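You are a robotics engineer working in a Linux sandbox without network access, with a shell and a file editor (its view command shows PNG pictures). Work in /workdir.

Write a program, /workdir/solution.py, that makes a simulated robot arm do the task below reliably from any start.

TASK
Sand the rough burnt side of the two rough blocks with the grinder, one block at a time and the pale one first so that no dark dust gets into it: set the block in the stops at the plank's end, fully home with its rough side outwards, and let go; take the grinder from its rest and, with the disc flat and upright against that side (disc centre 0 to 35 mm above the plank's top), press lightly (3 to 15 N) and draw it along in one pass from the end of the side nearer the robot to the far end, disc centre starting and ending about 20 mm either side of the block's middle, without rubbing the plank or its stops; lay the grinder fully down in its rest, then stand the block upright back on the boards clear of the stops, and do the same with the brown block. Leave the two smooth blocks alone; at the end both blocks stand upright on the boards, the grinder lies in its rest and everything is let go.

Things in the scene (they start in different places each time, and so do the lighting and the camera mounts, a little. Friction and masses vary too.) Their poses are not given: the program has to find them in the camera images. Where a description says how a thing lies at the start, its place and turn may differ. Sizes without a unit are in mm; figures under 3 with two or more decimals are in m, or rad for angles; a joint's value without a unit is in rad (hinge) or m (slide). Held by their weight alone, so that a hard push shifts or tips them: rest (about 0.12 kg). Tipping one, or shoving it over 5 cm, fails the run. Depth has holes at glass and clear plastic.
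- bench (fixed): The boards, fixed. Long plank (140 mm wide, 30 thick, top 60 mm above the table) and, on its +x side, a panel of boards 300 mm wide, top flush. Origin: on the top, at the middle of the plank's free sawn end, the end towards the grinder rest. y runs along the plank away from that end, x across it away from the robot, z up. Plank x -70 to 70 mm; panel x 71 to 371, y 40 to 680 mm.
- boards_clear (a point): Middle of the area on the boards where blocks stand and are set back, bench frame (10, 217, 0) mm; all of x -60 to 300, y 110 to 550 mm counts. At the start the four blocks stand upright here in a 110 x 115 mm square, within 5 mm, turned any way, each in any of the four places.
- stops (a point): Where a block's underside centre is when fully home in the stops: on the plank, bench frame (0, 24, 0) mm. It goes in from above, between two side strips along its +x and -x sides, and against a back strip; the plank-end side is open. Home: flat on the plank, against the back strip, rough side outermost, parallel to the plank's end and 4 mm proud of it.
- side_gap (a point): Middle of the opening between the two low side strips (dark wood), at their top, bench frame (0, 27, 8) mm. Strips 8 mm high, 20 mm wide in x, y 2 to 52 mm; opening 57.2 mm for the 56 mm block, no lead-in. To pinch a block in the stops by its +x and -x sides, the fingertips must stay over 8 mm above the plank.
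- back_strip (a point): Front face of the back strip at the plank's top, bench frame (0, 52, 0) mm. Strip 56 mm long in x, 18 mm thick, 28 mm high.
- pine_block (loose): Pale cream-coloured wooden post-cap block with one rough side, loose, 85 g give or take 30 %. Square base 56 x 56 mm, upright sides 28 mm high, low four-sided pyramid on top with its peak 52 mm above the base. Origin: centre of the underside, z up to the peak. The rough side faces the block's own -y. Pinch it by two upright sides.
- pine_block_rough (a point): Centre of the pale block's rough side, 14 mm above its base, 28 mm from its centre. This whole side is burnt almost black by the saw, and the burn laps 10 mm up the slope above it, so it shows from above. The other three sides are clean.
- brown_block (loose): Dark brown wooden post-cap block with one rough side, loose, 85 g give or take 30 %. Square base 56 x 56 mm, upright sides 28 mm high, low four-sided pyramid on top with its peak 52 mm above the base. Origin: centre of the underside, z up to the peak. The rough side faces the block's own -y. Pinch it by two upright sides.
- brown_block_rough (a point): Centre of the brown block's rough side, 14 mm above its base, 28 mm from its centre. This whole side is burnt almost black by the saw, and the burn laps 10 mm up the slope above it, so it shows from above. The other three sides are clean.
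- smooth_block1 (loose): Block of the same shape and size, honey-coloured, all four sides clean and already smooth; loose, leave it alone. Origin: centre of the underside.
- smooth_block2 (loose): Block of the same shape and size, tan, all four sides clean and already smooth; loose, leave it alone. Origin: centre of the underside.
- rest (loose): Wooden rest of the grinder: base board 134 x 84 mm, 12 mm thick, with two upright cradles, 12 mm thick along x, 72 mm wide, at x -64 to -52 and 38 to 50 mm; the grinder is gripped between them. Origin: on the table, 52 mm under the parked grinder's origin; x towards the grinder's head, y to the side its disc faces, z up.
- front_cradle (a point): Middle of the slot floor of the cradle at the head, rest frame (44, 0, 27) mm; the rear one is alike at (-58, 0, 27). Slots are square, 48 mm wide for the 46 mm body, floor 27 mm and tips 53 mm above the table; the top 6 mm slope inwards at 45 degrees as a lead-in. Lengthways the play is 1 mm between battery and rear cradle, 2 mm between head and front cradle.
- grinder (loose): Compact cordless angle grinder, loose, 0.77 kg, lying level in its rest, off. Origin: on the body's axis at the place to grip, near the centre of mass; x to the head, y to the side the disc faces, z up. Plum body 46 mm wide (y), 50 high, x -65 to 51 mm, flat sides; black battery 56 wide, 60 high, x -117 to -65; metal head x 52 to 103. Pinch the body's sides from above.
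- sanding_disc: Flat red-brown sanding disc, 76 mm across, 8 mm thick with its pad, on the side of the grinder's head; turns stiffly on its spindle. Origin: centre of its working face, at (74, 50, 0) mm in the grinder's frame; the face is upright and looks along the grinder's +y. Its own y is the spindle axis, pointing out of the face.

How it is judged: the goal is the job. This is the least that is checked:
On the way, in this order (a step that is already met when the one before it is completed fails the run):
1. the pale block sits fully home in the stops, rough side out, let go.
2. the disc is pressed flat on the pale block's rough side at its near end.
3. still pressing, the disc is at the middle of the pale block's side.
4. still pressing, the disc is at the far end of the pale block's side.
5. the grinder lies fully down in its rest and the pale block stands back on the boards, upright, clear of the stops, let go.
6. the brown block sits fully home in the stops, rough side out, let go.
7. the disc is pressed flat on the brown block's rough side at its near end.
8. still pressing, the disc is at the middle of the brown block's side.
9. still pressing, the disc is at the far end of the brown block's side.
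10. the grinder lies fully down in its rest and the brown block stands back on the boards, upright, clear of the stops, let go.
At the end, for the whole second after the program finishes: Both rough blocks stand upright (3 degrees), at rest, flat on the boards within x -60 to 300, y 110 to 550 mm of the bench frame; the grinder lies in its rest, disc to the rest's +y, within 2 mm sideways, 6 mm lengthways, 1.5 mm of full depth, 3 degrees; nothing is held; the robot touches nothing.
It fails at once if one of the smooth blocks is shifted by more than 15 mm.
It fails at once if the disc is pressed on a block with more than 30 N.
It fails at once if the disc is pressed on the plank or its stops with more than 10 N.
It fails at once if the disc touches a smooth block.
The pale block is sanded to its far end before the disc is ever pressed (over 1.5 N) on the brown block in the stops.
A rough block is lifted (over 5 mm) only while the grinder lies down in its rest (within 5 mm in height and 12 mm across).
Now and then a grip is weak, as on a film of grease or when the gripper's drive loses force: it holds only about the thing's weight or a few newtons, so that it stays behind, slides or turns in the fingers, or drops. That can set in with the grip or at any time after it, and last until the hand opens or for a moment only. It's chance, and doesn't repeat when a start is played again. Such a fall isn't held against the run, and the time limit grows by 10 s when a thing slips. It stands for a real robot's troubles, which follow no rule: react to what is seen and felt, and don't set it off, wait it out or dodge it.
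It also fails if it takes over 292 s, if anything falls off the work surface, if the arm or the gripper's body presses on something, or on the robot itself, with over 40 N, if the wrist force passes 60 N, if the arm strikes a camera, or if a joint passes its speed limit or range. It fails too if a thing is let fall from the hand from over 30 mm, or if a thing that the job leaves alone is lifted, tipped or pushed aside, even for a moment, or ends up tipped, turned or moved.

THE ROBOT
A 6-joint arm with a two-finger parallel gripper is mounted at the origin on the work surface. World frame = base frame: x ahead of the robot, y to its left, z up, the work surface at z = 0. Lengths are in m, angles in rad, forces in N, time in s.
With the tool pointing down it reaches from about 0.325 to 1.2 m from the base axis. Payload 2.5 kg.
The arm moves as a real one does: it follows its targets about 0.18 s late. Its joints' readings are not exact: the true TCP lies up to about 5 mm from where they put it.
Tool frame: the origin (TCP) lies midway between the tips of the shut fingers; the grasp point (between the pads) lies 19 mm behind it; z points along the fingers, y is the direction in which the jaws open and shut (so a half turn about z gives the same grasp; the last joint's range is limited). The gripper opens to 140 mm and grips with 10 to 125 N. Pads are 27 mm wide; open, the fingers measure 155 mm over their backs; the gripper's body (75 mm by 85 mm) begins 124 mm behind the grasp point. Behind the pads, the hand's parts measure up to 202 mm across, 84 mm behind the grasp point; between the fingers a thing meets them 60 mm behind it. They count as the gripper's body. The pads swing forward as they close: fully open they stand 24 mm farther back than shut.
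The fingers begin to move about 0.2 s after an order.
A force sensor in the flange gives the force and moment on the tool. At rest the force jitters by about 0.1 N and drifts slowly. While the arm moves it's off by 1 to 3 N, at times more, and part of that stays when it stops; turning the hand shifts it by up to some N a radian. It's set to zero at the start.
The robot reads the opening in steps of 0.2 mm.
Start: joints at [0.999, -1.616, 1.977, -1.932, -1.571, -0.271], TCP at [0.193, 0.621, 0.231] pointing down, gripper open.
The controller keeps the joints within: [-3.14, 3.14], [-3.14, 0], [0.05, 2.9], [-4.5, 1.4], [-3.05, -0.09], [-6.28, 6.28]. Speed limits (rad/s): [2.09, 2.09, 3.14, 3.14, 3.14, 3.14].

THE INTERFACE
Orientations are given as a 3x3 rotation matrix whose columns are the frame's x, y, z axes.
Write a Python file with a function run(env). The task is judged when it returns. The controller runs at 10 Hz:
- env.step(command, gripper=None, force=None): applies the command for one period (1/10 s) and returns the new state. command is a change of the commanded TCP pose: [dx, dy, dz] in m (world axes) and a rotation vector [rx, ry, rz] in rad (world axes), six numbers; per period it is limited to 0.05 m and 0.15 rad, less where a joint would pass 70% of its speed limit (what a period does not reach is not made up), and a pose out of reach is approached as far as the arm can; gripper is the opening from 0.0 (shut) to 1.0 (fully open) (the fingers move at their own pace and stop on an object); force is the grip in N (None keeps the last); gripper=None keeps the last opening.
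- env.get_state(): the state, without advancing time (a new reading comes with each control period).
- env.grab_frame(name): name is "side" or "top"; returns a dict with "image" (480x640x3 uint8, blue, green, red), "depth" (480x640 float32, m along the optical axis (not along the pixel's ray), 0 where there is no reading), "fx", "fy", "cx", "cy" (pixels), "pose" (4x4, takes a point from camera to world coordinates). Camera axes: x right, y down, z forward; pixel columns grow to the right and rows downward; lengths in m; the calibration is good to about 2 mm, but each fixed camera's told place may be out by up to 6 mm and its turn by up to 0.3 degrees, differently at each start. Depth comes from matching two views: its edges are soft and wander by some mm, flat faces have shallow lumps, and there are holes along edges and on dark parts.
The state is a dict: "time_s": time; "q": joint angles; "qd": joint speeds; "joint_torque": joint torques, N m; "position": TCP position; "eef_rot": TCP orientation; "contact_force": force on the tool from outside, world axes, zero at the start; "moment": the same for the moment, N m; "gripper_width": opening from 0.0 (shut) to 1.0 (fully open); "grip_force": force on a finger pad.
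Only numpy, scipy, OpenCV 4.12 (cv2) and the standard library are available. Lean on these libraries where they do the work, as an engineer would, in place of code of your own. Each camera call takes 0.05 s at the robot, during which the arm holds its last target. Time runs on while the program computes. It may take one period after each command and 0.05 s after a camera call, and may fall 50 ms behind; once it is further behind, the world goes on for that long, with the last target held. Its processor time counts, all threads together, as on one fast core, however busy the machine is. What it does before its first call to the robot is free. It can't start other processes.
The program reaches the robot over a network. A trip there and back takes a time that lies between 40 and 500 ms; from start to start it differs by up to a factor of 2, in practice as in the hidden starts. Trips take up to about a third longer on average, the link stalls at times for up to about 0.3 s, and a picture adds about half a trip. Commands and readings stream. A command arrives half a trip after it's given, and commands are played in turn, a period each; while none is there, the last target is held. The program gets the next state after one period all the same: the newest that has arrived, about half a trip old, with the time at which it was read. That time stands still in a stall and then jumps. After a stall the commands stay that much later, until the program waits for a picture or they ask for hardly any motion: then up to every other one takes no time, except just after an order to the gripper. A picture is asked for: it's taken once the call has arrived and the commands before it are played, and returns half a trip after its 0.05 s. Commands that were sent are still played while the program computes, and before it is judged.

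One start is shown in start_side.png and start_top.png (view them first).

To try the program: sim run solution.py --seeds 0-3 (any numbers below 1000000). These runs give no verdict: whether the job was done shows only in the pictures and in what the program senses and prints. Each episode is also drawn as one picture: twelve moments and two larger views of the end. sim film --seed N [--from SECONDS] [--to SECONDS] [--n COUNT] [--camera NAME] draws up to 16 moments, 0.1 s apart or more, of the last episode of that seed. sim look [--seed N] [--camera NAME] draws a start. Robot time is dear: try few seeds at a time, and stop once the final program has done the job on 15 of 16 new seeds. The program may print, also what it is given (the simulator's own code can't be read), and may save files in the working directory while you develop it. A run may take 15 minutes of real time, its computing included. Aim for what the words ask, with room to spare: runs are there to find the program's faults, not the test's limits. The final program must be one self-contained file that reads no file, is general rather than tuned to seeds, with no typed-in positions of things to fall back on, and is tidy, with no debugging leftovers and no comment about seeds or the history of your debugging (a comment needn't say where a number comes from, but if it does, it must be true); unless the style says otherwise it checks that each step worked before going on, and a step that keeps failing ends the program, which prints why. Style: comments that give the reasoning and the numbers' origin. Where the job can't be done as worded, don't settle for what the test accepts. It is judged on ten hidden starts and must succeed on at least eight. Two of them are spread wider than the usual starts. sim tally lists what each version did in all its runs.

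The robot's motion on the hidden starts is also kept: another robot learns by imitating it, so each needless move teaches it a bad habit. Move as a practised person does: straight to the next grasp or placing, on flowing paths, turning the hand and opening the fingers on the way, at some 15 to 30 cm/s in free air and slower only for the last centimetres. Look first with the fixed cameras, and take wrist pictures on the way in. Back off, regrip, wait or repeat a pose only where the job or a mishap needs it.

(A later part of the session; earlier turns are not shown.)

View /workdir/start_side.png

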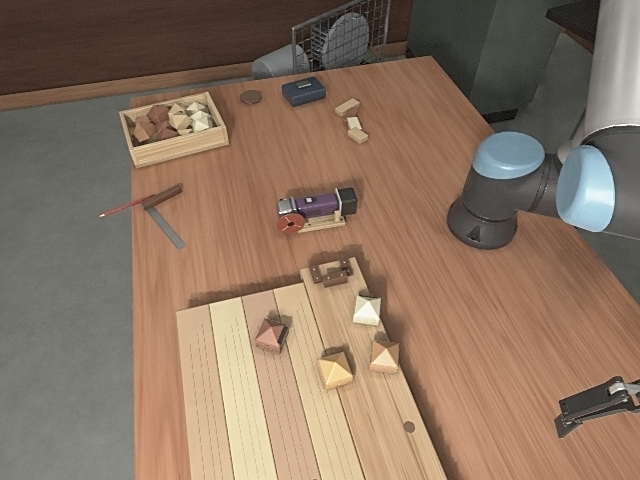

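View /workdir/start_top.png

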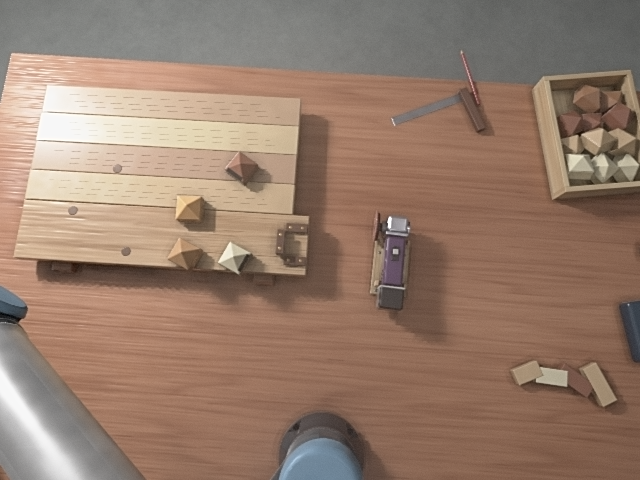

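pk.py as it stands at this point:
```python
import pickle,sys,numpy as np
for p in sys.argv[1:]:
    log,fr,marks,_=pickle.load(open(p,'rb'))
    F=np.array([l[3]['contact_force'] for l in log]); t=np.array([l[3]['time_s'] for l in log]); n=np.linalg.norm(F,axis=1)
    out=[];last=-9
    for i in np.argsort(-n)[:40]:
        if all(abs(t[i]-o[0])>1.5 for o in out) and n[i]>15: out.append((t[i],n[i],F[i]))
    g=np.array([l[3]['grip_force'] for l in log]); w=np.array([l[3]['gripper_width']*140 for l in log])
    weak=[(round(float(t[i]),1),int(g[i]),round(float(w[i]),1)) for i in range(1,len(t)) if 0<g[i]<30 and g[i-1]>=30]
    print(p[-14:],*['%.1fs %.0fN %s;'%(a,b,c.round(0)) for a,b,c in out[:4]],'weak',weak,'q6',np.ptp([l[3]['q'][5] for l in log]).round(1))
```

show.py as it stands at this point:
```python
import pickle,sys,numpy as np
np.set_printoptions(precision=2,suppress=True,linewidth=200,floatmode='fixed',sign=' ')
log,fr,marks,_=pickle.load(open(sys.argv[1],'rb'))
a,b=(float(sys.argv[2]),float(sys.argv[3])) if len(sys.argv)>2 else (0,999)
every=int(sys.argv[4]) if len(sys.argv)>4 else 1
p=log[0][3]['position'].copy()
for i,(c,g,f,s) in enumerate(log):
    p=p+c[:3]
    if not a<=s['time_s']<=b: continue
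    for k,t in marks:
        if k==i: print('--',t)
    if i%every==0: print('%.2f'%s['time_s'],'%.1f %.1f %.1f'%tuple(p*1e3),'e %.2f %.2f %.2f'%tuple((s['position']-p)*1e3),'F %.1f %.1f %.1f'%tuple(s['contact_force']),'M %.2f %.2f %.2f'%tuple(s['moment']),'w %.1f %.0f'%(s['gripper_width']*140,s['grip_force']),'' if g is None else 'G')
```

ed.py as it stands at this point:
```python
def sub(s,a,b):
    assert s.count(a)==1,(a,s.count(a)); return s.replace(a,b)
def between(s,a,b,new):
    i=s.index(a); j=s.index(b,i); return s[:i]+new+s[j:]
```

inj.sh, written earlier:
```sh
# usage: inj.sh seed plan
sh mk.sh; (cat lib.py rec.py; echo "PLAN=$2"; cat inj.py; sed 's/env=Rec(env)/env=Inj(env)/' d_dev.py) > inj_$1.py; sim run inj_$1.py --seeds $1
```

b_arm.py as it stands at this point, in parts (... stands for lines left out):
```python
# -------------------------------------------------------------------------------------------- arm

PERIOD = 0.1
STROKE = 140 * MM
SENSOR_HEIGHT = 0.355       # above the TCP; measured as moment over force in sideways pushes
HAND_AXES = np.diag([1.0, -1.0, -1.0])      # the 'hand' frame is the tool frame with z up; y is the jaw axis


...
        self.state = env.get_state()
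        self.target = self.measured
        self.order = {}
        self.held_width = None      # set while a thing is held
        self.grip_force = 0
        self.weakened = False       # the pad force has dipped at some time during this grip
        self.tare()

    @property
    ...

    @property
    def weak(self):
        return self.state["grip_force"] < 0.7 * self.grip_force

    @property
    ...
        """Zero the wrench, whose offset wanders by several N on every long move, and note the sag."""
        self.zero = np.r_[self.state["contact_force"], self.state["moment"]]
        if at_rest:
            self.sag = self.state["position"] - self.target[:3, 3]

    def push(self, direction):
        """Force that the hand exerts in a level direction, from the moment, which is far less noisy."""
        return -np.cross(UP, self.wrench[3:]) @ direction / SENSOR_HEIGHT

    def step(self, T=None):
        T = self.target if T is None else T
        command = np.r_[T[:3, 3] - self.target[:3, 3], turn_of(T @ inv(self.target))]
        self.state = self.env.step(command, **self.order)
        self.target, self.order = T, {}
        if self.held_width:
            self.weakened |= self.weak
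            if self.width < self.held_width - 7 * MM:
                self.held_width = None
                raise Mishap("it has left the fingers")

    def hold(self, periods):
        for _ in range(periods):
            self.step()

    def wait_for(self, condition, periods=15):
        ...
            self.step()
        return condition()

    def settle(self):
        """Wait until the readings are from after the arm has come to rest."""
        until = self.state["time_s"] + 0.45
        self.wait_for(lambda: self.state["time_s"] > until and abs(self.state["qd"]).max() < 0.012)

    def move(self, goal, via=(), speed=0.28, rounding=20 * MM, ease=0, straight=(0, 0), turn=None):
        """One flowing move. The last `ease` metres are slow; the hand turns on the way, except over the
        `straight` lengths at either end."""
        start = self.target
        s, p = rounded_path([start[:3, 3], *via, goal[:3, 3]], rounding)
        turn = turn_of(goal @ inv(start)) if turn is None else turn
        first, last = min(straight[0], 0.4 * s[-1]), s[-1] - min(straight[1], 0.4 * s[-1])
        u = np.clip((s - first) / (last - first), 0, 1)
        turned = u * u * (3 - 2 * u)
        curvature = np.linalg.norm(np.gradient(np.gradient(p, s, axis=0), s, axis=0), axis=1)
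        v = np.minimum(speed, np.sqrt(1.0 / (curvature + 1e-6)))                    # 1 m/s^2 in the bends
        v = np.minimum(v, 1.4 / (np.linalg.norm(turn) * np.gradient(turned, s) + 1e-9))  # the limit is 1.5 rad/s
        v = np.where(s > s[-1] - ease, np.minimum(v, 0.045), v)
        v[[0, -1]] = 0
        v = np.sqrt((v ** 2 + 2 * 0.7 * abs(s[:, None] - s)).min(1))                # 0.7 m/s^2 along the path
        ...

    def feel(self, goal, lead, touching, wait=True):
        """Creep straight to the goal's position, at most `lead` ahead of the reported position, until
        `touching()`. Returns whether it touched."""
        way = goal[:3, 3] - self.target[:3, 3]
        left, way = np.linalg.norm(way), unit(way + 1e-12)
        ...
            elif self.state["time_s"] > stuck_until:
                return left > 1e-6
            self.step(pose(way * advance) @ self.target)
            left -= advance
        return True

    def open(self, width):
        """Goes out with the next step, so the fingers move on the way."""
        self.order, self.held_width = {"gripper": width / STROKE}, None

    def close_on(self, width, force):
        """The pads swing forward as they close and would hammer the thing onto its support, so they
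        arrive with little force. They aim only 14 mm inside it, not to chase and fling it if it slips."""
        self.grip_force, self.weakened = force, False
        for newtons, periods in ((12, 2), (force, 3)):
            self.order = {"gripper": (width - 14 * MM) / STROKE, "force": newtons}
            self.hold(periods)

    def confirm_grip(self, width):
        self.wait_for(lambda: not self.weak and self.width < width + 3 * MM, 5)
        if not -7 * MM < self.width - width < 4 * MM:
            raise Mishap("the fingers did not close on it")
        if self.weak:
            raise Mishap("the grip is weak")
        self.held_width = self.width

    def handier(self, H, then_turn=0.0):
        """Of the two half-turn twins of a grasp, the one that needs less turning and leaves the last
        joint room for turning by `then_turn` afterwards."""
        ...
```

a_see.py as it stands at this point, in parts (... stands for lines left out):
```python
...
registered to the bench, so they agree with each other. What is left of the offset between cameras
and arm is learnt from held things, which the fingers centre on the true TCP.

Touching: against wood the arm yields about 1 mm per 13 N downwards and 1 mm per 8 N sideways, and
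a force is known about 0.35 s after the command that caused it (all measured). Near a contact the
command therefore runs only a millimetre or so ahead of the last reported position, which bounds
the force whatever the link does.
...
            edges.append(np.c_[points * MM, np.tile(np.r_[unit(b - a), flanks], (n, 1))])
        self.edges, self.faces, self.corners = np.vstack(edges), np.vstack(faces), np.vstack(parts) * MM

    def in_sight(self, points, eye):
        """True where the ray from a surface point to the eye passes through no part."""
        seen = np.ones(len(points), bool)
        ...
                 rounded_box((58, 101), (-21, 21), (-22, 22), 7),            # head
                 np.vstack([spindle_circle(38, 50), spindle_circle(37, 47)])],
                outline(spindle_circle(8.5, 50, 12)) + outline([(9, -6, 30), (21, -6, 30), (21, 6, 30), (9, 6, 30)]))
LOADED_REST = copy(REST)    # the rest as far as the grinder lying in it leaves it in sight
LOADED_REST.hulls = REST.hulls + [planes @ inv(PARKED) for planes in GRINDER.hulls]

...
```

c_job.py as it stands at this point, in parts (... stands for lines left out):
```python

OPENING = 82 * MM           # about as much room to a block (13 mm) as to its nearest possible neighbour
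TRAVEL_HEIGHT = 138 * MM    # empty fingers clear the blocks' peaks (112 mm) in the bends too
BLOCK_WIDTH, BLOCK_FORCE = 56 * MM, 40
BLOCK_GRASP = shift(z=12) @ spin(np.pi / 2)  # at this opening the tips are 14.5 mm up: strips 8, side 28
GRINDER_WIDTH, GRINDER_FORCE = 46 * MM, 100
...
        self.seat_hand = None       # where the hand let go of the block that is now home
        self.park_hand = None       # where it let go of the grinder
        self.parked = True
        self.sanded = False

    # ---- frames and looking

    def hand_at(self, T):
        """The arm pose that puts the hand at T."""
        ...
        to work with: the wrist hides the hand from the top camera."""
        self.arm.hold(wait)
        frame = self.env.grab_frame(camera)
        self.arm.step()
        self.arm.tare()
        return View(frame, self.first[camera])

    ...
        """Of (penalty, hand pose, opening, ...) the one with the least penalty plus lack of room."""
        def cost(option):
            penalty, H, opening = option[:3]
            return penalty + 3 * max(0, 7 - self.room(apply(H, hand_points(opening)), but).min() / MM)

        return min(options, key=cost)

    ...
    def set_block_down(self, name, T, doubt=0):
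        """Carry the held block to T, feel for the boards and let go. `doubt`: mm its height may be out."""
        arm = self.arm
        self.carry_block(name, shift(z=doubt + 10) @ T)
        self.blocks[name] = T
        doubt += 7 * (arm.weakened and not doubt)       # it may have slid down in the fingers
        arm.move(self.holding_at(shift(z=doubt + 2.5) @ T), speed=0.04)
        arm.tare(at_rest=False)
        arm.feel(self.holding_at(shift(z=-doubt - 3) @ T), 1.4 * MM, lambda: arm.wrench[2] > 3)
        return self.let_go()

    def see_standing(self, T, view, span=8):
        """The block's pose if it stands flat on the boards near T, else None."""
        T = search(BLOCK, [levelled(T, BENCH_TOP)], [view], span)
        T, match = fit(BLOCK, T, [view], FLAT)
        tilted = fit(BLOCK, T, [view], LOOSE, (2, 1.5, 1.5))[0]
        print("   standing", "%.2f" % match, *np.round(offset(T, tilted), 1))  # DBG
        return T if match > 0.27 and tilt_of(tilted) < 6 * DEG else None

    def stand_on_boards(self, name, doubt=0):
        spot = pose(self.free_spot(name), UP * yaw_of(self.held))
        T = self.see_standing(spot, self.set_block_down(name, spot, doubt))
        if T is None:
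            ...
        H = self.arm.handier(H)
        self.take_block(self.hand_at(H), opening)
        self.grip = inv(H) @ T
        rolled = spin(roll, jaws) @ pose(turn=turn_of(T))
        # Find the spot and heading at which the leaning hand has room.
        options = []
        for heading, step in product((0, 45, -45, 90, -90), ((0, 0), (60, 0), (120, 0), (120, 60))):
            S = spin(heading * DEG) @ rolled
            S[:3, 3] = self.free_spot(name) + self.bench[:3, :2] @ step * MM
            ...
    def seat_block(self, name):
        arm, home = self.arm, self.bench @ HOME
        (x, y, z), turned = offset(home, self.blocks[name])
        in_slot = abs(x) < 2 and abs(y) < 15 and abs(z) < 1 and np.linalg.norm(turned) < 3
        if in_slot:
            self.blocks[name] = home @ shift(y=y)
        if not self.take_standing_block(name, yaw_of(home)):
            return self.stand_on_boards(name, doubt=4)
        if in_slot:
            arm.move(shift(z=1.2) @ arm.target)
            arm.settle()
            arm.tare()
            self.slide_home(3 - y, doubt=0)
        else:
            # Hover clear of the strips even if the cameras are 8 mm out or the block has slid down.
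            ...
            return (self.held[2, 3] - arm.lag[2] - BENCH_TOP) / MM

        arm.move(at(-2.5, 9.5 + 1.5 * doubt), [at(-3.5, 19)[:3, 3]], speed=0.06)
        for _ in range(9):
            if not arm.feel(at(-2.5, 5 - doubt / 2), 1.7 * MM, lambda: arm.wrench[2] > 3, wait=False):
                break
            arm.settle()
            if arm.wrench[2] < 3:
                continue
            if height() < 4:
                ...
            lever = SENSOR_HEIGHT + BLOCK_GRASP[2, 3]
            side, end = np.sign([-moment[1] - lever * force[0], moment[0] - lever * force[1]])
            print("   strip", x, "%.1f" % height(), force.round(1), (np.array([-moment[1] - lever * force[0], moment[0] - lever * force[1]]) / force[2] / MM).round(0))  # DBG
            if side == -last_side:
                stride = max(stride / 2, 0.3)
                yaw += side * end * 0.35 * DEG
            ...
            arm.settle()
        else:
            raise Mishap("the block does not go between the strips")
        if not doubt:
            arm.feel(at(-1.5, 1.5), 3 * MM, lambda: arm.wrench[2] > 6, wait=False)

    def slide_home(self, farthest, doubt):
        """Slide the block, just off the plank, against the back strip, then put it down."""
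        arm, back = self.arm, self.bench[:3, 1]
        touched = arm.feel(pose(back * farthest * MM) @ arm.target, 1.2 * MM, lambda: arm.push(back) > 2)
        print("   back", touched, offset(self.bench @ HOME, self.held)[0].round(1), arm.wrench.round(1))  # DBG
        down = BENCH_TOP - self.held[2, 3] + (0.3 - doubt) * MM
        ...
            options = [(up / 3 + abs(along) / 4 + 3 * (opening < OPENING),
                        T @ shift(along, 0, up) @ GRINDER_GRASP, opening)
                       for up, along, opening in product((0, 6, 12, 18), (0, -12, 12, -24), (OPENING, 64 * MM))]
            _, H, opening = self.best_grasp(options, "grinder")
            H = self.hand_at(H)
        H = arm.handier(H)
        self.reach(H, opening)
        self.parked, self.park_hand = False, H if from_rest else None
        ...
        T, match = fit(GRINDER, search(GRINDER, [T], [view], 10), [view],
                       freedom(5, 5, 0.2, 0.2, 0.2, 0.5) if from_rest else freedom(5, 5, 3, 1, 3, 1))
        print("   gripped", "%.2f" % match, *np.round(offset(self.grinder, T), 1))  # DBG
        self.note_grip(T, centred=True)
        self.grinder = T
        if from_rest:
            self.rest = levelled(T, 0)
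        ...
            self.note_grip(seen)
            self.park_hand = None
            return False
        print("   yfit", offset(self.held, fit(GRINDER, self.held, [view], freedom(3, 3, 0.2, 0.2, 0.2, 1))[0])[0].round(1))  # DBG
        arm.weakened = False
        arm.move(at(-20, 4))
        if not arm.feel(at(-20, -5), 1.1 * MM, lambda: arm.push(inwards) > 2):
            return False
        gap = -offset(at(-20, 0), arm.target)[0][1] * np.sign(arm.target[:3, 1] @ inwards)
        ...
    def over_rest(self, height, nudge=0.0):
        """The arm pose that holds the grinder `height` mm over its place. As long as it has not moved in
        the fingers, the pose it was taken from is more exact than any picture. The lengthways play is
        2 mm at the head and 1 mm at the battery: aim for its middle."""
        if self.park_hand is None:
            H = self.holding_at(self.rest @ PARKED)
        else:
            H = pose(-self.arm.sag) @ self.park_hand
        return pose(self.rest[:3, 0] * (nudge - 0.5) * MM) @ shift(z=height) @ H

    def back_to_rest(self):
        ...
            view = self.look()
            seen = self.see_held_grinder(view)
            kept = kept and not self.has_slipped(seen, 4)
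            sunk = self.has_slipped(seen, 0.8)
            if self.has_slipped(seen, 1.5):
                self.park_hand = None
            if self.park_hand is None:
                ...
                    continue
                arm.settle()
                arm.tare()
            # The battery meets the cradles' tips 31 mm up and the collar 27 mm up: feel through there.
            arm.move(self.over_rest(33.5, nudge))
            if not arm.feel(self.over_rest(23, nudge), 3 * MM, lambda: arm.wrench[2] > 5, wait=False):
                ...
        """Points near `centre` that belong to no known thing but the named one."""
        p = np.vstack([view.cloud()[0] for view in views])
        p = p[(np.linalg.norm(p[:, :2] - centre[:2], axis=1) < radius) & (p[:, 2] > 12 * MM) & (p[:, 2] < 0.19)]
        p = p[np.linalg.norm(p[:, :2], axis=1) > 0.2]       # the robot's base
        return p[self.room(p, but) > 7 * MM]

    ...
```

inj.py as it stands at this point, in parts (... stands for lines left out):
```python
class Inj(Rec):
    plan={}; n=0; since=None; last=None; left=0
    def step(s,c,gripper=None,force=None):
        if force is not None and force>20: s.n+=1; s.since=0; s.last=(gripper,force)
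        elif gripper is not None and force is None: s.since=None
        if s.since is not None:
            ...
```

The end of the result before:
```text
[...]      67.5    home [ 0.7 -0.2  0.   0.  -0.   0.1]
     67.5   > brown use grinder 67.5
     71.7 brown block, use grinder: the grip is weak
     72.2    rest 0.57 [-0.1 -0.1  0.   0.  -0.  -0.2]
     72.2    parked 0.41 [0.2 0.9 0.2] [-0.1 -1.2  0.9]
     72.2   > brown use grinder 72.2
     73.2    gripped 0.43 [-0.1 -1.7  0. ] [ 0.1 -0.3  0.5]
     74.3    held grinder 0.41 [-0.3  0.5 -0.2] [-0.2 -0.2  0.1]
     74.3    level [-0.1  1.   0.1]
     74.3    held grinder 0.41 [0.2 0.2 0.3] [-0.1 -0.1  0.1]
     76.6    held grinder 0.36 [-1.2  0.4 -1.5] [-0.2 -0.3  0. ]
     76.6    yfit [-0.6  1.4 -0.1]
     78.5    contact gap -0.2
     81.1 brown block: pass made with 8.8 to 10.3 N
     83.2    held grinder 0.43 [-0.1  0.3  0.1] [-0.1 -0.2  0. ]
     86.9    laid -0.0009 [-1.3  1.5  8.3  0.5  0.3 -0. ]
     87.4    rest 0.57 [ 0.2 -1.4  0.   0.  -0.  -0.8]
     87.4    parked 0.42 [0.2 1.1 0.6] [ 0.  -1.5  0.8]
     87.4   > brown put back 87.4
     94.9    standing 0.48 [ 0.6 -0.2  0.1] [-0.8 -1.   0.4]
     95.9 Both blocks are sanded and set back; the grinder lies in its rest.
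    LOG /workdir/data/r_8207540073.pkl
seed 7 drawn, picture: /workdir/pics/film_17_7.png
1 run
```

```bash
cd /workdir; sim film --seed 6 --from 5.5 --to 33 --n 16 --camera side; python3 pk.py data/r_8120857951.pkl data/r_8207540073.pkl;  python3 show.py data/r_8120857951.pkl 30 32 |cut -c1-110; python3 show.py data/r_8120857951.pkl 87 88.6 |cut -c1-110; ls -t pics | head -2
```

```text
picture: /workdir/pics/part_0_6.png
8120857951.pkl 31.9s 57N [-29.  -4.  49.]; 44.2s 47N [-24.  -4.  40.]; 42.6s 47N [-24.  -4.  40.]; 38.0s 46N [-25.  -4.  39.]; weak [] q6 3.5
8207540073.pkl 67.2s 34N [-17. -17.  24.]; 28.5s 28N [ -1. -26. -11.]; 57.2s 21N [-5. -0. 20.]; 87.1s 20N [-9.  5. 17.]; weak [] q6 4.7
30.09 534.5 10.5 96.0 e -0.09 0.04 -0.06 F -2.6 -9.4 0.1 M -0.25 0.10 0.32 w 53.8 41 
--    hover 0.47 [-2.12 -0.62  0.03] [0.2 0.5 0.8] [-0.2 -0.1 -0. ] False
30.19 535.3 12.8 94.1 e -0.84 -2.27 1.78 F -2.8 -9.1 0.1 M -0.24 0.11 0.32 w 53.8 41 
30.29 536.4 16.2 89.8 e -1.86 -5.45 6.05 F -3.1 -9.5 0.4 M -0.29 0.12 0.32 w 53.8 41 
30.39 536.9 18.1 84.5 e -1.92 -6.31 10.36 F -3.4 -10.2 0.5 M -0.31 0.12 0.33 w 53.8 41 
30.49 536.9 18.5 81.5 e -1.24 -4.54 10.68 F -3.3 -9.6 0.4 M -0.24 0.11 0.32 w 53.8 41 
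-- INJECT 3 (26, 20, 4)
30.59 536.9 18.5 81.5 e -0.61 -2.30 6.68 F -3.5 -9.0 -0.8 M -0.23 0.10 0.32 w 53.8 41 G
30.69 536.9 18.5 81.5 e -0.34 -0.91 2.95 F -3.0 -8.7 -1.2 M -0.24 0.09 0.33 w 53.8 41 
30.79 536.9 18.5 81.5 e -0.25 -0.30 0.99 F -2.7 -9.2 -0.5 M -0.24 0.09 0.32 w 53.8 41 
30.89 536.9 18.5 81.0 e -0.10 -0.10 0.90 F -2.7 -9.4 1.0 M -0.24 0.09 0.32 w 62.0 0 
30.99 536.9 18.5 80.4 e -0.03 -0.02 1.23 F -2.9 -9.0 1.0 M -0.24 0.10 0.32 w 62.0 0 G
31.09 536.9 18.5 80.0 e -0.03 0.01 1.28 F -3.2 -9.1 1.1 M -0.24 0.10 0.31 w 62.0 0 
31.19 536.9 18.5 79.6 e -0.01 0.01 1.19 F -3.1 -9.1 1.0 M -0.25 0.10 0.32 w 62.0 0 
31.29 536.9 18.5 79.2 e 0.33 -0.12 1.71 F -13.7 -6.9 23.5 M 0.58 4.11 0.43 w 53.2 39 
31.39 536.9 18.5 79.2 e 0.45 -0.13 1.66 F -19.4 -5.6 33.6 M 1.05 6.23 0.42 w 53.3 40 
31.49 536.9 18.5 79.2 e 0.54 -0.17 1.55 F -25.1 -4.0 43.5 M 1.51 8.36 0.40 w 53.3 41 
31.59 536.9 18.5 79.2 e 0.59 -0.18 1.52 F -27.5 -3.9 47.2 M 1.65 9.19 0.43 w 53.3 41 
31.69 536.9 18.5 79.2 e 0.62 -0.20 1.52 F -28.2 -3.5 48.8 M 1.70 9.51 0.43 w 53.3 41 
31.79 536.9 18.5 79.2 e 0.59 -0.19 1.48 F -28.7 -3.7 49.3 M 1.72 9.63 0.43 w 53.3 41 
--    strip 0.0 8.7 [-26.2   5.1  49.2] [ 1. -3.]
31.89 536.9 18.5 81.3 e 0.62 -0.19 -0.63 F -28.7 -3.8 49.3 M 1.71 9.66 0.43 w 53.3 41 
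31.99 536.1 18.5 81.3 e 1.39 -0.20 -0.57 F -25.6 -4.4 42.6 M 1.44 8.50 0.43 w 53.3 40 
87.08 475.9 -167.6 33.0 e -0.04 0.03 0.11 F 2.1 -5.1 0.2 M -0.16 -0.07 0.18 w 61.7 0 
87.18 475.9 -167.6 33.0 e 0.59 -0.45 0.63 F 1.8 -5.2 8.7 M 0.01 0.12 0.15 w 43.9 99 
87.49 475.9 -167.6 33.0 e 0.54 -0.45 0.58 F 1.7 -4.5 10.4 M 0.24 0.30 0.18 w 43.9 99 
--    gripped 0.37 [ 0.1 -0.5 -0.2] [ 0.1 -0.  -1.2]
87.59 475.9 -167.6 36.4 e 0.58 -0.46 -2.83 F 1.8 -4.5 10.6 M 0.24 0.30 0.18 w 43.9 99 
87.69 475.9 -167.6 46.7 e 0.42 -0.33 -13.01 F 4.0 -6.1 -1.0 M -0.44 -0.44 0.18 w 43.9 98 
87.79 475.9 -167.6 61.3 e -0.59 0.48 -26.35 F 2.2 -5.5 -8.6 M -0.10 0.06 0.19 w 43.9 98 
87.89 475.9 -167.6 71.6 e -0.73 0.56 -30.30 F 2.1 -5.4 -8.8 M -0.15 0.01 0.19 w 43.9 98 
87.99 475.9 -167.6 75.0 e -0.55 0.43 -23.13 F 2.6 -5.8 -8.0 M -0.15 -0.02 0.22 w 43.9 98 
88.09 475.9 -167.6 75.0 e -0.35 0.27 -12.41 F 3.0 -6.0 -6.8 M -0.17 -0.04 0.22 w 43.9 98 
88.19 475.9 -167.6 75.0 e -0.25 0.21 -5.31 F 3.4 -5.2 -7.1 M -0.14 -0.05 0.21 w 43.9 98 
88.29 475.9 -167.6 75.0 e -0.44 0.33 -2.28 F 2.9 -5.0 -7.8 M -0.12 -0.40 0.30 w 42.8 109 
88.59 475.9 -167.6 75.0 e -0.54 0.43 -0.65 F 2.4 -5.1 -8.1 M -0.14 -0.02 0.19 w 42.8 109 
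part_0_6.png
film_17_7.png
```

View /workdir/pics/part_0_6.png

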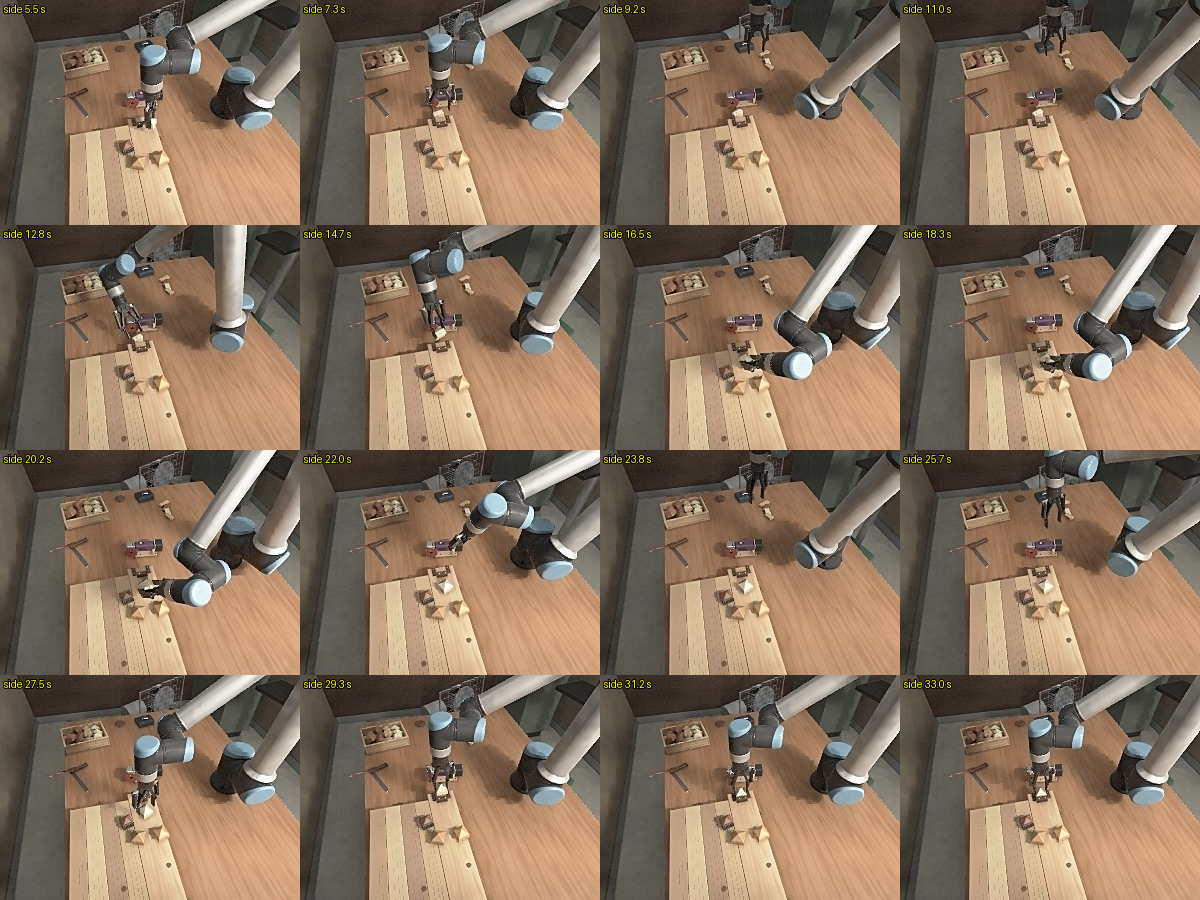

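```bash
cd /workdir; python3 show.py data/r_8207540073.pkl 26.4 29 2|cut -c1-110; python3 - <<'E'
from ed import *
s=open('b_arm.py').read()
s=sub(s,"        self.held_width = None      # set while a thing is held\n        self.grip_force = 0\n        self.weakened = False       # the pad force has dipped at some time during this grip\n",
"        self.held_width = None      # nominal width of the thing held, if any\n        self.grip_force = 0\n        self.disturbed = False      # the grip has faltered since this was last cleared\n")
s=sub(s,'< 0.7 * self.grip_force','< 0.85 * self.grip_force')
s=between(s,"    def step(self","    def hold",'''    def step(self, T=None):
        T = self.target if T is None else T
        command = np.r_[T[:3, 3] - self.target[:3, 3], turn_of(T @ inv(self.target))]
        width = self.width
        self.state = self.env.step(command, **self.order)
        self.target, self.order = T, {}
        if self.held_width:
            # A slip too brief to show in the pad force still leaves a jump of 0.6 mm or more in the opening.
            self.disturbed |= self.weak or abs(self.width - width) > 0.5 * MM
            if self.width < self.held_width - SQUEEZE + 2.5 * MM:
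                self.held_width = None
                raise Mishap("it has left the fingers")

''')
s=sub(s,"STROKE = 140 * MM\n","STROKE = 140 * MM\nSQUEEZE = 14 * MM           # the fingers aim only this far inside a thing, not to chase and fling it if it slips\n")
s=sub(s,"HAND_AXES","WRIST_HEIGHT = 0.47         # the wrist's joints above the TCP, roughly\nHAND_AXES" ) if False else s.replace("HAND_AXES = ","WRIST_HEIGHT = 0.47         # of the wrist's joints above the TCP, roughly\nHAND_AXES = ")
s=between(s,"        v = np.minimum(v, 1.4 /","        v = np.where(s >",'''        # The controller cuts commands short at 70 % of a joint's speed. 1.3 rad/s leaves the last joint
        # room for the base's swing, and a hand that leans must not whirl the wrist about.
        rate = np.gradient(turned, s)
        v = np.minimum(v, 1.3 / (np.linalg.norm(turn) * rate + 1e-9))
        lean = np.linalg.norm(np.cross(turn, start[:3, 2] + goal[:3, 2])) / 2
        v = np.minimum(v, 0.36 / (1 + WRIST_HEIGHT * lean * rate))
''')
s=sub(s,"speed=0.28, rounding=20 * MM, ease=0, straight=(0, 0), turn=None)","speed=0.28, rounding=20 * MM, ease=0, straight=(0, 0))")
s=sub(s,"turn = turn_of(goal @ inv(start)) if turn is None else turn","turn = turn_of(goal @ inv(start))")
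s=sub(s,'''    def settle(self):
        """Wait until the readings are from after the arm has come to rest."""
        until = self.state["time_s"] + 0.45
        self.wait_for(lambda: self.state["time_s"] > until and abs(self.state["qd"]).max() < 0.012)
''','''    def settle(self, delay=0.45):
        """Wait until the readings are from after the arm has come to rest."""
        until = self.state["time_s"] + delay
        self.wait_for(lambda: self.state["time_s"] > until and abs(self.state["qd"]).max() < 0.012)
''')
s=sub(s,'''            self.sag = self.state["position"] - self.target[:3, 3]
''','''            slid, turned = offset(self.target, self.measured)
            if np.linalg.norm(slid) > 4 or np.linalg.norm(turned) > 1:      # a command was cut short
                self.target = self.measured
            self.sag = self.state["position"] - self.target[:3, 3]
''')
s=sub(s,'''        `touching()`. Returns whether it touched."""''','''        `touching()`; then take back all but 0.6 mm of the lead. Returns whether it touched."""''')
s=sub(s,"            left -= advance\n        return True","            left -= advance\n        self.step(pose(-way * np.clip(self.lag @ way - 0.6 * MM, 0, lead)) @ self.target)\n        return True")
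s=between(s,'        """The pads swing forward','    def handier','''        """The pads swing forward as they close and would hammer the thing onto its support, so they
        arrive with little force."""
        self.grip_force = force
        for newtons, periods in ((12, 2), (force, 3)):
            self.order = {"gripper": (width - SQUEEZE) / STROKE, "force": newtons}
            self.hold(periods)

    def confirm_grip(self, width):
        self.wait_for(lambda: not self.weak and self.width < width + 3 * MM, 5)
        if not -7 * MM < self.width - width < 4 * MM:
            raise Mishap("the fingers did not close on it")
        if self.weak:
            raise Mishap("the grip is weak")
        self.held_width, self.disturbed = width, False

''')
open('b_arm.py','w').write(s)

s=open('a_see.py').read()
s=between(s,"LOADED_REST = copy","\n\n# ------",'''LOADED_REST = REST.hidden_by(GRINDER, PARKED)
SEATED_BLOCK = BLOCK.hidden_by(STOPS, inv(HOME))
''')
s=sub(s,"    def in_sight(self",'''    def hidden_by(self, other, T):
        """This shape as far as the other, at T in its frame, leaves it in sight."""
        shape = copy(self)
        shape.hulls = self.hulls + [planes @ inv(T) for planes in other.hulls]
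        return shape

    def in_sight(self''')
s=sub(s,"against wood the arm yields about 1 mm per 13 N downwards and 1 mm per 8 N sideways, and\na force","against wood the force grows by 13 to 30 N per mm downwards and by 8 to 14 sideways, and\na force")
open('a_see.py','w').write(s)

s=open('c_job.py').read()
s=s.replace("weakened","disturbed")
s=sub(s,"56 * MM, 40","56 * MM, 25      # light, so that the block slides before a bump gets hard")
s=sub(s,"TRIES = 6","TRIES = 7")
s=sub(s,"        self.arm.step()\n        self.arm.tare()","        self.arm.settle(0.1)\n        self.arm.tare()")
s=sub(s,'''            return penalty + 3 * max(0, 7 - self.room(apply(H, hand_points(opening)), but).min() / MM)
''','''            lack = max(0, 7 - self.room(apply(H, hand_points(opening)), but).min() / MM)
            cramped = max(0, 0.36 - np.linalg.norm(apply(H, UP * WRIST_HEIGHT)[:2]))    # wrist near the base
            return penalty + 3 * lack + 300 * cramped
''')
s=sub(s,"shift(z=doubt + 10) @ T)","shift(z=doubt + 12) @ T)")
s=sub(s,"doubt += 7 * (arm.disturbed and not doubt)       #","doubt += 8 * arm.disturbed      #")
s=sub(s,"1.4 * MM, lambda: arm.wrench[2] > 3)","1.3 * MM, lambda: arm.wrench[2] > 3)")
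s=between(s,"    def see_standing","    def stand_on_boards",'''    def see_standing(self, T, view, span=8):
        """The block's pose if it stands flat on the boards near T, else None."""
        shape = SEATED_BLOCK if np.linalg.norm(offset(self.bench @ HOME, T)[0]) < 3 else BLOCK
        T = search(shape, [levelled(T, BENCH_TOP)], [view], span)
        T, match = fit(shape, T, [view], FLAT)
        tilted = fit(shape, T, [view], LOOSE, (2, 1.5, 1.5))[0]
        print("   standing", "%.2f" % match, *np.round(offset(T, tilted), 1))  # DBG
        return T if match > 0.27 and tilt_of(tilted) < 6.5 * DEG else None      # with one edge on a strip it tilts 8

''')
s=sub(s,"        rolled = spin(roll, jaws) @ pose(turn=turn_of(T))\n",'''        rolled = spin(roll, jaws) @ pose(turn=turn_of(T))
        top = max([*rolled[:3, :3].T, *-rolled[:3, :2].T], key=lambda axis: axis[2])
        rolled = pose(turn=Rotation.align_vectors([UP], [top])[0].as_rotvec()) @ rolled
''')
s=sub(s,"        in_slot = abs(x) < 2 and abs(y) < 15 and abs(z) < 1 and np.linalg.norm(turned) < 3\n",
'''        # A block that is between the strips already needs only a push; if one has not helped, start afresh.
        in_slot = abs(x) < 2 and abs(y) < 15 and abs(z) < 1 and np.linalg.norm(turned) < 3 and not self.pushed
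        self.pushed, askew = in_slot, tilt_of(self.blocks[name]) > 0.5 * DEG
''')
s=sub(s,"        self.sanded = False\n\n    # ---- frames","        self.sanded = False\n        self.pushed = False         # the last try at seating was only a push home\n\n    # ---- frames")
s=sub(s,"doubt = 3 * (arm.disturbed or slid[2] < -3.5)","doubt = 3 * (arm.disturbed or askew or slid[2] < -3.5)")
s=between(s,"            if not arm.feel(at(-2.5, 5 - doubt","            if side == -last_side",'''            if not arm.feel(at(-2.5, 5.3 - doubt / 2), 1.4 * MM, lambda: arm.wrench[2] > 3, wait=False):
                break
            arm.settle()
            if arm.wrench[2] < 3:
                continue
            force, moment = arm.wrench.reshape(2, 3) @ home[:3, :3]
            lever = SENSOR_HEIGHT + BLOCK_GRASP[2, 3]
            contact = np.array([-moment[1] - lever * force[0], moment[0] - lever * force[1]]) / force[2]
            print("   strip", x, "%.1f" % height(), force.round(1), (contact / MM).round(0))  # DBG
            if height() < 4 or (arm.disturbed and abs(contact[0]) < 12 * MM):
                return arm.step(at(-2.5, height() + 1))     # it has slid down and is on the plank already
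            # It sits on a strip. The play is 1.2 mm, so step off by less than that, away from the side
            # which the moment names. A change of side means that a corner catches: turn that in too.
            side, end = np.sign(contact)
''')
s=sub(s,"        for _ in range(9):\n            if not arm.feel(at(-2.5","        for _ in range(8):\n            if not arm.feel(at(-2.5")
s=sub(s,"        if not doubt:\n            arm.feel(at(-1.5, 1.5), 3 * MM, lambda: arm.wrench[2] > 6, wait=False)","        if not doubt:\n            arm.feel(at(-1.5, 1.5), (1.3 if arm.disturbed else 2.6) * MM, lambda: arm.wrench[2] > 5, wait=False)")
s=sub(s,"1.2 * MM, lambda: arm.push(back) > 2)","1.1 * MM, lambda: arm.push(back) > 2)")
s=between(s,"        self.note_grip(T, centred=True)\n        self.grinder = T","    def sand(",'''        self.note_grip(T, centred=from_rest)
        self.grinder = T
        if from_rest:
            self.rest = levelled(T, 0)
            return arm.move(LIFT @ H, speed=0.15)
        # After a fall its disc may lie against the plank, or under it: draw it out before lifting.
        corners = apply(T, GRINDER.corners)
        lift = max(75 * MM - corners[:, 2].min(), 25 * MM)

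        def lack_of_room(out):
            swept = np.vstack([corners + out + UP * z for z in np.linspace(6 * MM, lift, 6)])
            return max(0, 6 * MM - self.room(swept, "grinder").min()) + 0.05 * np.linalg.norm(out)

        out = min((-self.bench[:3, 1] * d * MM for d in (0, 6, 12, 20, 30)), key=lack_of_room)
        via = [H[:3, 3] + out + UP * 2 * MM] if out.any() else []
        arm.move(pose(out + UP * lift) @ H, via, speed=0.08, rounding=4 * MM)

''')
s=sub(s,'''            _, H, opening = self.best_grasp(options, "grinder")
            H = self.hand_at(H)''','''            _, H, opening = self.best_grasp(options, "grinder")
            # Closing shifts the grinder by the error in its place: make sure that is away from the plank.
            H = self.hand_at(H @ shift(y=-3))''')
s=sub(s,"        print(\"   yfit\"","        print(\"   yfit\"")
s=sub(s,"arm.move(at(-20, 4))","arm.move(at(-20, 3.5))")
s=sub(s,"at(-20, -5), 1.1 * MM","at(-20, -5), 1.0 * MM")
s=sub(s,'''        2 mm at the head and 1 mm at the battery: aim for its middle."""
        if self.park_hand is None:
            H = self.holding_at(self.rest @ PARKED)
        else:
            H = pose(-self.arm.sag) @ self.park_hand
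        return pose(self.rest[:3, 0] * (nudge - 0.5) * MM) @ shift(z=height) @ H''','''        2 mm at the head and 1 mm at the battery: when going by sight, aim for its middle."""
        if self.park_hand is None:
            H = self.holding_at(self.rest @ PARKED @ shift(-0.5))
        else:
            H = pose(-self.arm.sag) @ self.park_hand
        return pose(self.rest[:3, 0] * (nudge - 0.2) * MM) @ shift(z=height) @ H'''.replace("(nudge - 0.2)","nudge"))
s=sub(s,"            sunk = self.has_slipped(seen, 0.8)\n","            doubt = 3 * (self.park_hand is None or self.has_slipped(seen, 0.8))\n")
s=between(s,"            # The battery meets the cradles","                break\n            arm.settle()\n            force",'''            arm.disturbed = False
            # The battery meets the cradles' tips 31 mm up and the collar 27 mm up: feel through there.
            arm.move(self.over_rest(32.5 + doubt / 2, nudge))
            if not arm.feel(self.over_rest(24, nudge), 2.4 * MM, lambda: arm.wrench[2] > 5, wait=False):
                if not arm.disturbed:
                    arm.move(self.over_rest(2.5 + doubt, nudge), speed=0.07)
                arm.feel(self.over_rest(-5, nudge), 1.3 * MM, lambda: arm.wrench[2] > 3.5)
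''')
s=sub(s,"        p = p[np.linalg.norm(p[:, :2], axis=1) > 0.2]       # the robot's base","        p = p[np.linalg.norm(p[:, :2], axis=1) > np.where(p[:, 2] > 0.07, 0.29, 0.15)]    # the robot's shoulder and base")
open('c_job.py','w').write(s)
E
sed -i 's/force>20: s.n/force>20: s.n/' inj.py
sh inj.sh 8 "{2:(20,20,6),4:(24,20,6),6:(85,20,6)}" > o6.txt;  cat o6.txt
```

```text
26.49 335.7 42.2 14.7 e -0.08 -0.09 1.06 F -0.2 -3.8 0.0 M -0.41 -0.01 -0.03 w 82.0 0 
26.69 335.7 42.2 14.7 e -0.03 -0.00 0.12 F 0.0 -3.8 -0.3 M -0.42 -0.01 -0.04 w 61.7 0 
27.10 335.7 42.2 14.7 e 0.71 -0.33 0.58 F 0.3 -3.5 9.4 M 0.39 -0.10 -0.29 w 43.6 98 
--    gripped 0.37 [0.9 2.9 0.4] [ 0.1 -0.4  0.8]
27.30 335.7 42.2 26.0 e 0.65 -0.29 -10.60 F 2.4 -4.2 3.2 M -0.22 -0.67 -0.22 w 43.6 98 
27.50 335.7 42.2 52.5 e -0.68 0.35 -31.51 F -0.9 -2.8 -9.1 M -0.81 0.09 -0.02 w 43.6 99 
27.70 335.7 42.2 79.0 e -0.35 0.15 -37.03 F -0.0 -4.8 -8.2 M -1.08 0.10 -0.12 w 43.6 99 
27.90 335.7 42.2 90.3 e -0.02 -1.07 -22.32 F -1.0 -22.0 -11.5 M -7.69 0.58 -1.70 w 43.6 100 
28.10 335.7 42.2 90.3 e 0.09 -1.53 -4.68 F -2.0 -24.9 -10.2 M -8.89 0.71 -1.71 w 43.6 101 
28.51 335.7 42.2 90.3 e -0.16 -1.47 -0.08 F -0.6 -26.1 -11.0 M -9.46 0.52 -1.87 w 43.6 101 
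--    held grinder 0.39 [-1.1 -0.6 -0.6] [-0.1  1.9 -1.2]
28.71 335.7 28.3 90.3 e -0.12 12.22 -0.04 F -0.7 -24.2 -11.1 M -8.83 0.43 -1.78 w 43.6 101 
28.90 342.2 -12.7 90.3 e -6.91 47.34 -0.52 F -1.0 -1.6 -7.1 M -0.42 0.14 -0.01 w 43.6 101 
seed 8: stopped at 123.67 s: the program stopped with an error, or used up its computing time (123.67 s, 2.06 s of it while the program computed)
  peaks (forces smoothed over 0.04 s; joint_speed as a share of its limit): {'wrist_N': 20.93, 'joint_speed': 0.54}
  printed:
    Traceback (most recent call last):
      File "/workdir/inj_8.py", line 1396, in run
        env.save()
        ~~~~~~~~^^
      File "/workdir/inj_8.py", line 1368, in save
        pickle.dump((s.log,s.frames,s.marks,extra),open(name,'wb')); print('LOG',name)
        ~~~~~~~~~~~^^^^^^^^^^^^^^^^^^^^^^^^^^^^^^^^^^^^^^^^^^^^^^^^
    OSError: [Errno 27] File too large
      0.8   > pale seat block 0.0
      7.6    hover 0.44 [-2.26 -6.89  0.07] [ 0.1  2.7 -0.5] [ 5.1 -0.2 -0.4] False
     11.1    back True [0.  0.1 1.5] [ 0.8 -5.9  0.7 -2.1 -0.2  0.1]
     12.2    standing 0.48 [1.1 1.3 2.8] [-1.4 -0.8  0.4]
     12.2    home [ 0.  -1.7  0.  -0.  -0.  -0.6]
     12.2   > pale use grinder 12.2
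     16.0    gripped 0.40 [ 1.1 -9.4  0.1] [ 0.  -0.4 -0.1]
     17.1    held grinder 0.40 [-1.   0.2 -1.2] [-0.1  0.  -0.4]
     17.1    level [-0.9  1.2 -0.1]
     17.1    held grinder 0.40 [-0.1 -0.1 -0.6] [-0.1 -0.3 -0.2]
     17.6 INJECT 2 (20, 20, 6)
     18.8 pale block, use grinder: it has left the fingers
     19.4    rest 0.46 [ 0.2  0.4  0.  -0.   0.  -1.5]
     19.4    parked 0.12 [-9.5 -5.7 -2.2] [  0.1  13.3 -12.8]
     22.7    rest 0.38 [ 0.8  1.4  0.   0.   0.  -0.6]
     22.7    rest 0.39 [-0.1  0.1  0.   0.   0.  -0. ]
     22.8    parked 0.12 [ 0.2 -1.4 -0.3] [ 0.2  0.4 -1. ]
     23.1    stray grinder 0.32 [-62.6 142.6  32.3] [7.9 0.1 7.6]
     23.1    standing 0.55 [-0.   2.2 -1.4] [4.4 0.4 0.6]
     23.1   > pale use grinder 22.6
     26.3    gripped 0.35 [ 0.8 -3.1  0.3] [0.1 0.2 0.4]
     28.0    held grinder 0.36 [-0.6 -0.   0.1] [0.1 1.1 0.1]
     29.8    held grinder 0.38 [-0.6  0.2  0.5] [ 0.2 -0.7 -0.1]
     29.8    rest 0.56 [-0.3 -1.8  0.   0.   0.  -0.2]
     34.0    laid 0.0042 [-0.9 -0.4  4.1  0.2  0.   0. ]
     34.6    rest 0.62 [-0.8 -1.4  0.   0.   0.  -0.6]
     34.6    parked 0.37 [ 0.5 -0.3  1.5] [-0.1  0.8  0.3]
     34.6   > pale use grinder 34.6
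     37.2    gripped 0.40 [-0.5 -1.5  0.2] [-0.  -0.3 -0. ]
     38.3    held grinder 0.43 [-0.7  0.5 -1.7] [ 0.1 -0.4 -0.2]
     38.3    level [-0.6  2.1 -0.1]
     38.3    held grinder 0.43 [-0.  -0.1 -0.4] [ 0.1 -0.2 -0. ]
     39.3 INJECT 4 (24, 20, 6)
     40.4 pale block, use grinder: it has left the fingers
     41.0    rest 0.44 [ 0.5 -0.5  0.  -0.   0.  -1.5]
     41.0    parked 0.14 [-10.7  -5.2  -2.3] [  0.3  14.8 -13.4]
     44.4    rest 0.38 [ 1.1  0.3  0.   0.   0.  -0.3]
     44.4    rest 0.38 [-0.2  0.2  0.   0.   0.  -0. ]
     44.4    parked 0.12 [ 0.1 -1.6 -0.1] [ 0.2  1.1 -1.9]
     44.8    stray grinder 0.31 [-91.8 211.5  32.5] [ 8.3  0.8 11.4]
     44.8    standing 0.54 [-0.3  2.2 -0.7] [4.3 0.7 0.6]
     44.8   > pale use grinder 44.2
     48.2    gripped 0.37 [ 1.6 -1.7  1.9] [-0.9 -0.7  1.1]
     49.2 pale block, use grinder: it has left the fingers
     49.8    rest 0.44 [-0.4 -1.5 -0.  -0.   0.  -0.9]
     49.8    parked 0.16 [-11.6  -3.9  -2. ] [  0.3  17.2 -15.6]
     53.0    rest 0.38 [ 0.   0.1  0.   0.   0.  -0. ]
     53.0    rest 0.37 [-0.2  0.2  0.   0.   0.  -0. ]
     53.0    parked 0.12 [ 0.3 -1.5 -0.1] [ 0.3  0.8 -2.1]
     53.4    stray grinder 0.33 [-81.6 177.5  33. ] [ 8.6  1.7 22.3]
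     53.4    standing 0.56 [-0.2  2.  -0.9] [3.9 0.6 0.6]
     53.4   > pale use grinder 52.8
     56.7    gripped 0.41 [ 1.  -2.8  0.8] [-0.6 -0.   0.5]
     58.5    held grinder 0.42 [-1.1 -0.4 -0.8] [ 0.2  0.8 -0.2]
     60.4    held grinder 0.40 [-1.3 -0.1  0.2] [ 0.4 -0.5 -0.5]
     60.4    rest 0.55 [-0.1 -1.5  0.   0.   0.  -0.1]
     65.2 INJECT 6 (85, 20, 6)
     65.7    laid 0.0012 [ 0.1  0.4  7.7  0.  -0.1 -0. ]
     66.2    rest 0.63 [ 0.1 -1.4  0.   0.   0.  -0.2]
     66.2    parked 0.40 [0.1 0.1 0.7] [ 0.1 -0.5  0.4]
     66.2   > pale use grinder 66.2
     67.3    gripped 0.38 [-0.2 -2.3  0.1] [-0.  -0.2 -0.2]
     68.5    held grinder 0.39 [-0.8  0.1 -1.7] [ 0.  -0.3 -0.2]
     68.5    level [-0.7  1.6 -0.3]
     68.5    held grinder 0.40 [-0.  -0.3 -0.6] [ 0.  -0.2 -0. ]
     70.5    held grinder 0.36 [1.5 0.3 0.1] [-0.2  0.2  0.9]
     70.5    yfit [1.7 0.4 0.1]
     72.0    contact gap 1.3
     74.6 pale block: pass made with 4.8 to 8.1 N
     76.6    held grinder 0.38 [-0.1  0.1 -0.4] [ 0.3 -0.  -0.1]
     80.5    laid -0.0001 [-2.3  2.  14.4  1.   0.7 -0. ]
     81.1    rest 0.62 [ 1.1 -1.2  0.   0.   0.   0.1]
     81.1    parked 0.38 [ 0.4 -0.4  0.6] [-0.1 -1.2  0.6]
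     81.1   > pale put back 81.1
     88.9    standing 0.57 [-0.8  1.1  0.9] [ 1.7  1.4 -0.9]
     88.9   > brown seat block 88.9
     93.7    hover 0.54 [0.45 0.37 0.03] [0.4 0.4 1.4] [-1.5  0.1  0.2] False
     97.1    back True [0.  0.5 1.5] [-0.7 -5.8 -0.1 -1.9  0.2  0.2]
     98.1    standing 0.52 [1.1 0.6 1.9] [-1.2 -1.1  0.4]
     98.1    home [ 0.1 -1.   0.  -0.  -0.   0.5]
     98.1   > brown use grinder 98.1
    101.8    gripped 0.38 [-0.4 -0.5  0.1] [-0.1 -0.  -0.8]
    102.9    held grinder 0.39 [-0.4  0.4 -1.4] [ 0.1 -0.4 -0.1]
    102.9    level [-0.3  1.7 -0.1]
    102.9    held grinder 0.39 [ 0.1 -0.1 -0.4] [ 0.  -0.3  0.1]
    104.9    held grinder 0.36 [1.3 0.3 0.1] [-0.1  0.6  0.7]
    104.9    yfit [1.5 0.5 0.1]
    106.5    contact gap 1.1
    109.1 brown block: pass made with 5.3 to 8.2 N
    111.2    held grinder 0.38 [ 0.4  0.  -0.3] [ 0.2 -0.7  0.5]
    115.1    laid 0.0001 [-1.2  2.4 11.   0.5  0.4 -0. ]
    115.6    rest 0.61 [ 0.4 -0.9  0.   0.   0.   0.4]
    115.6    parked 0.37 [ 0.8 -0.8  0.3] [-0.2 -1.1  0.6]
    115.6   > brown put back 115.6
    122.6    standing 0.47 [1.  0.4 0.4] [ 1.9 -3.2  0.5]
    123.6 Both blocks are sanded and set back; the grinder lies in its rest.
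seed 8 drawn, picture: /workdir/pics/film_18_8.png
1 run
```

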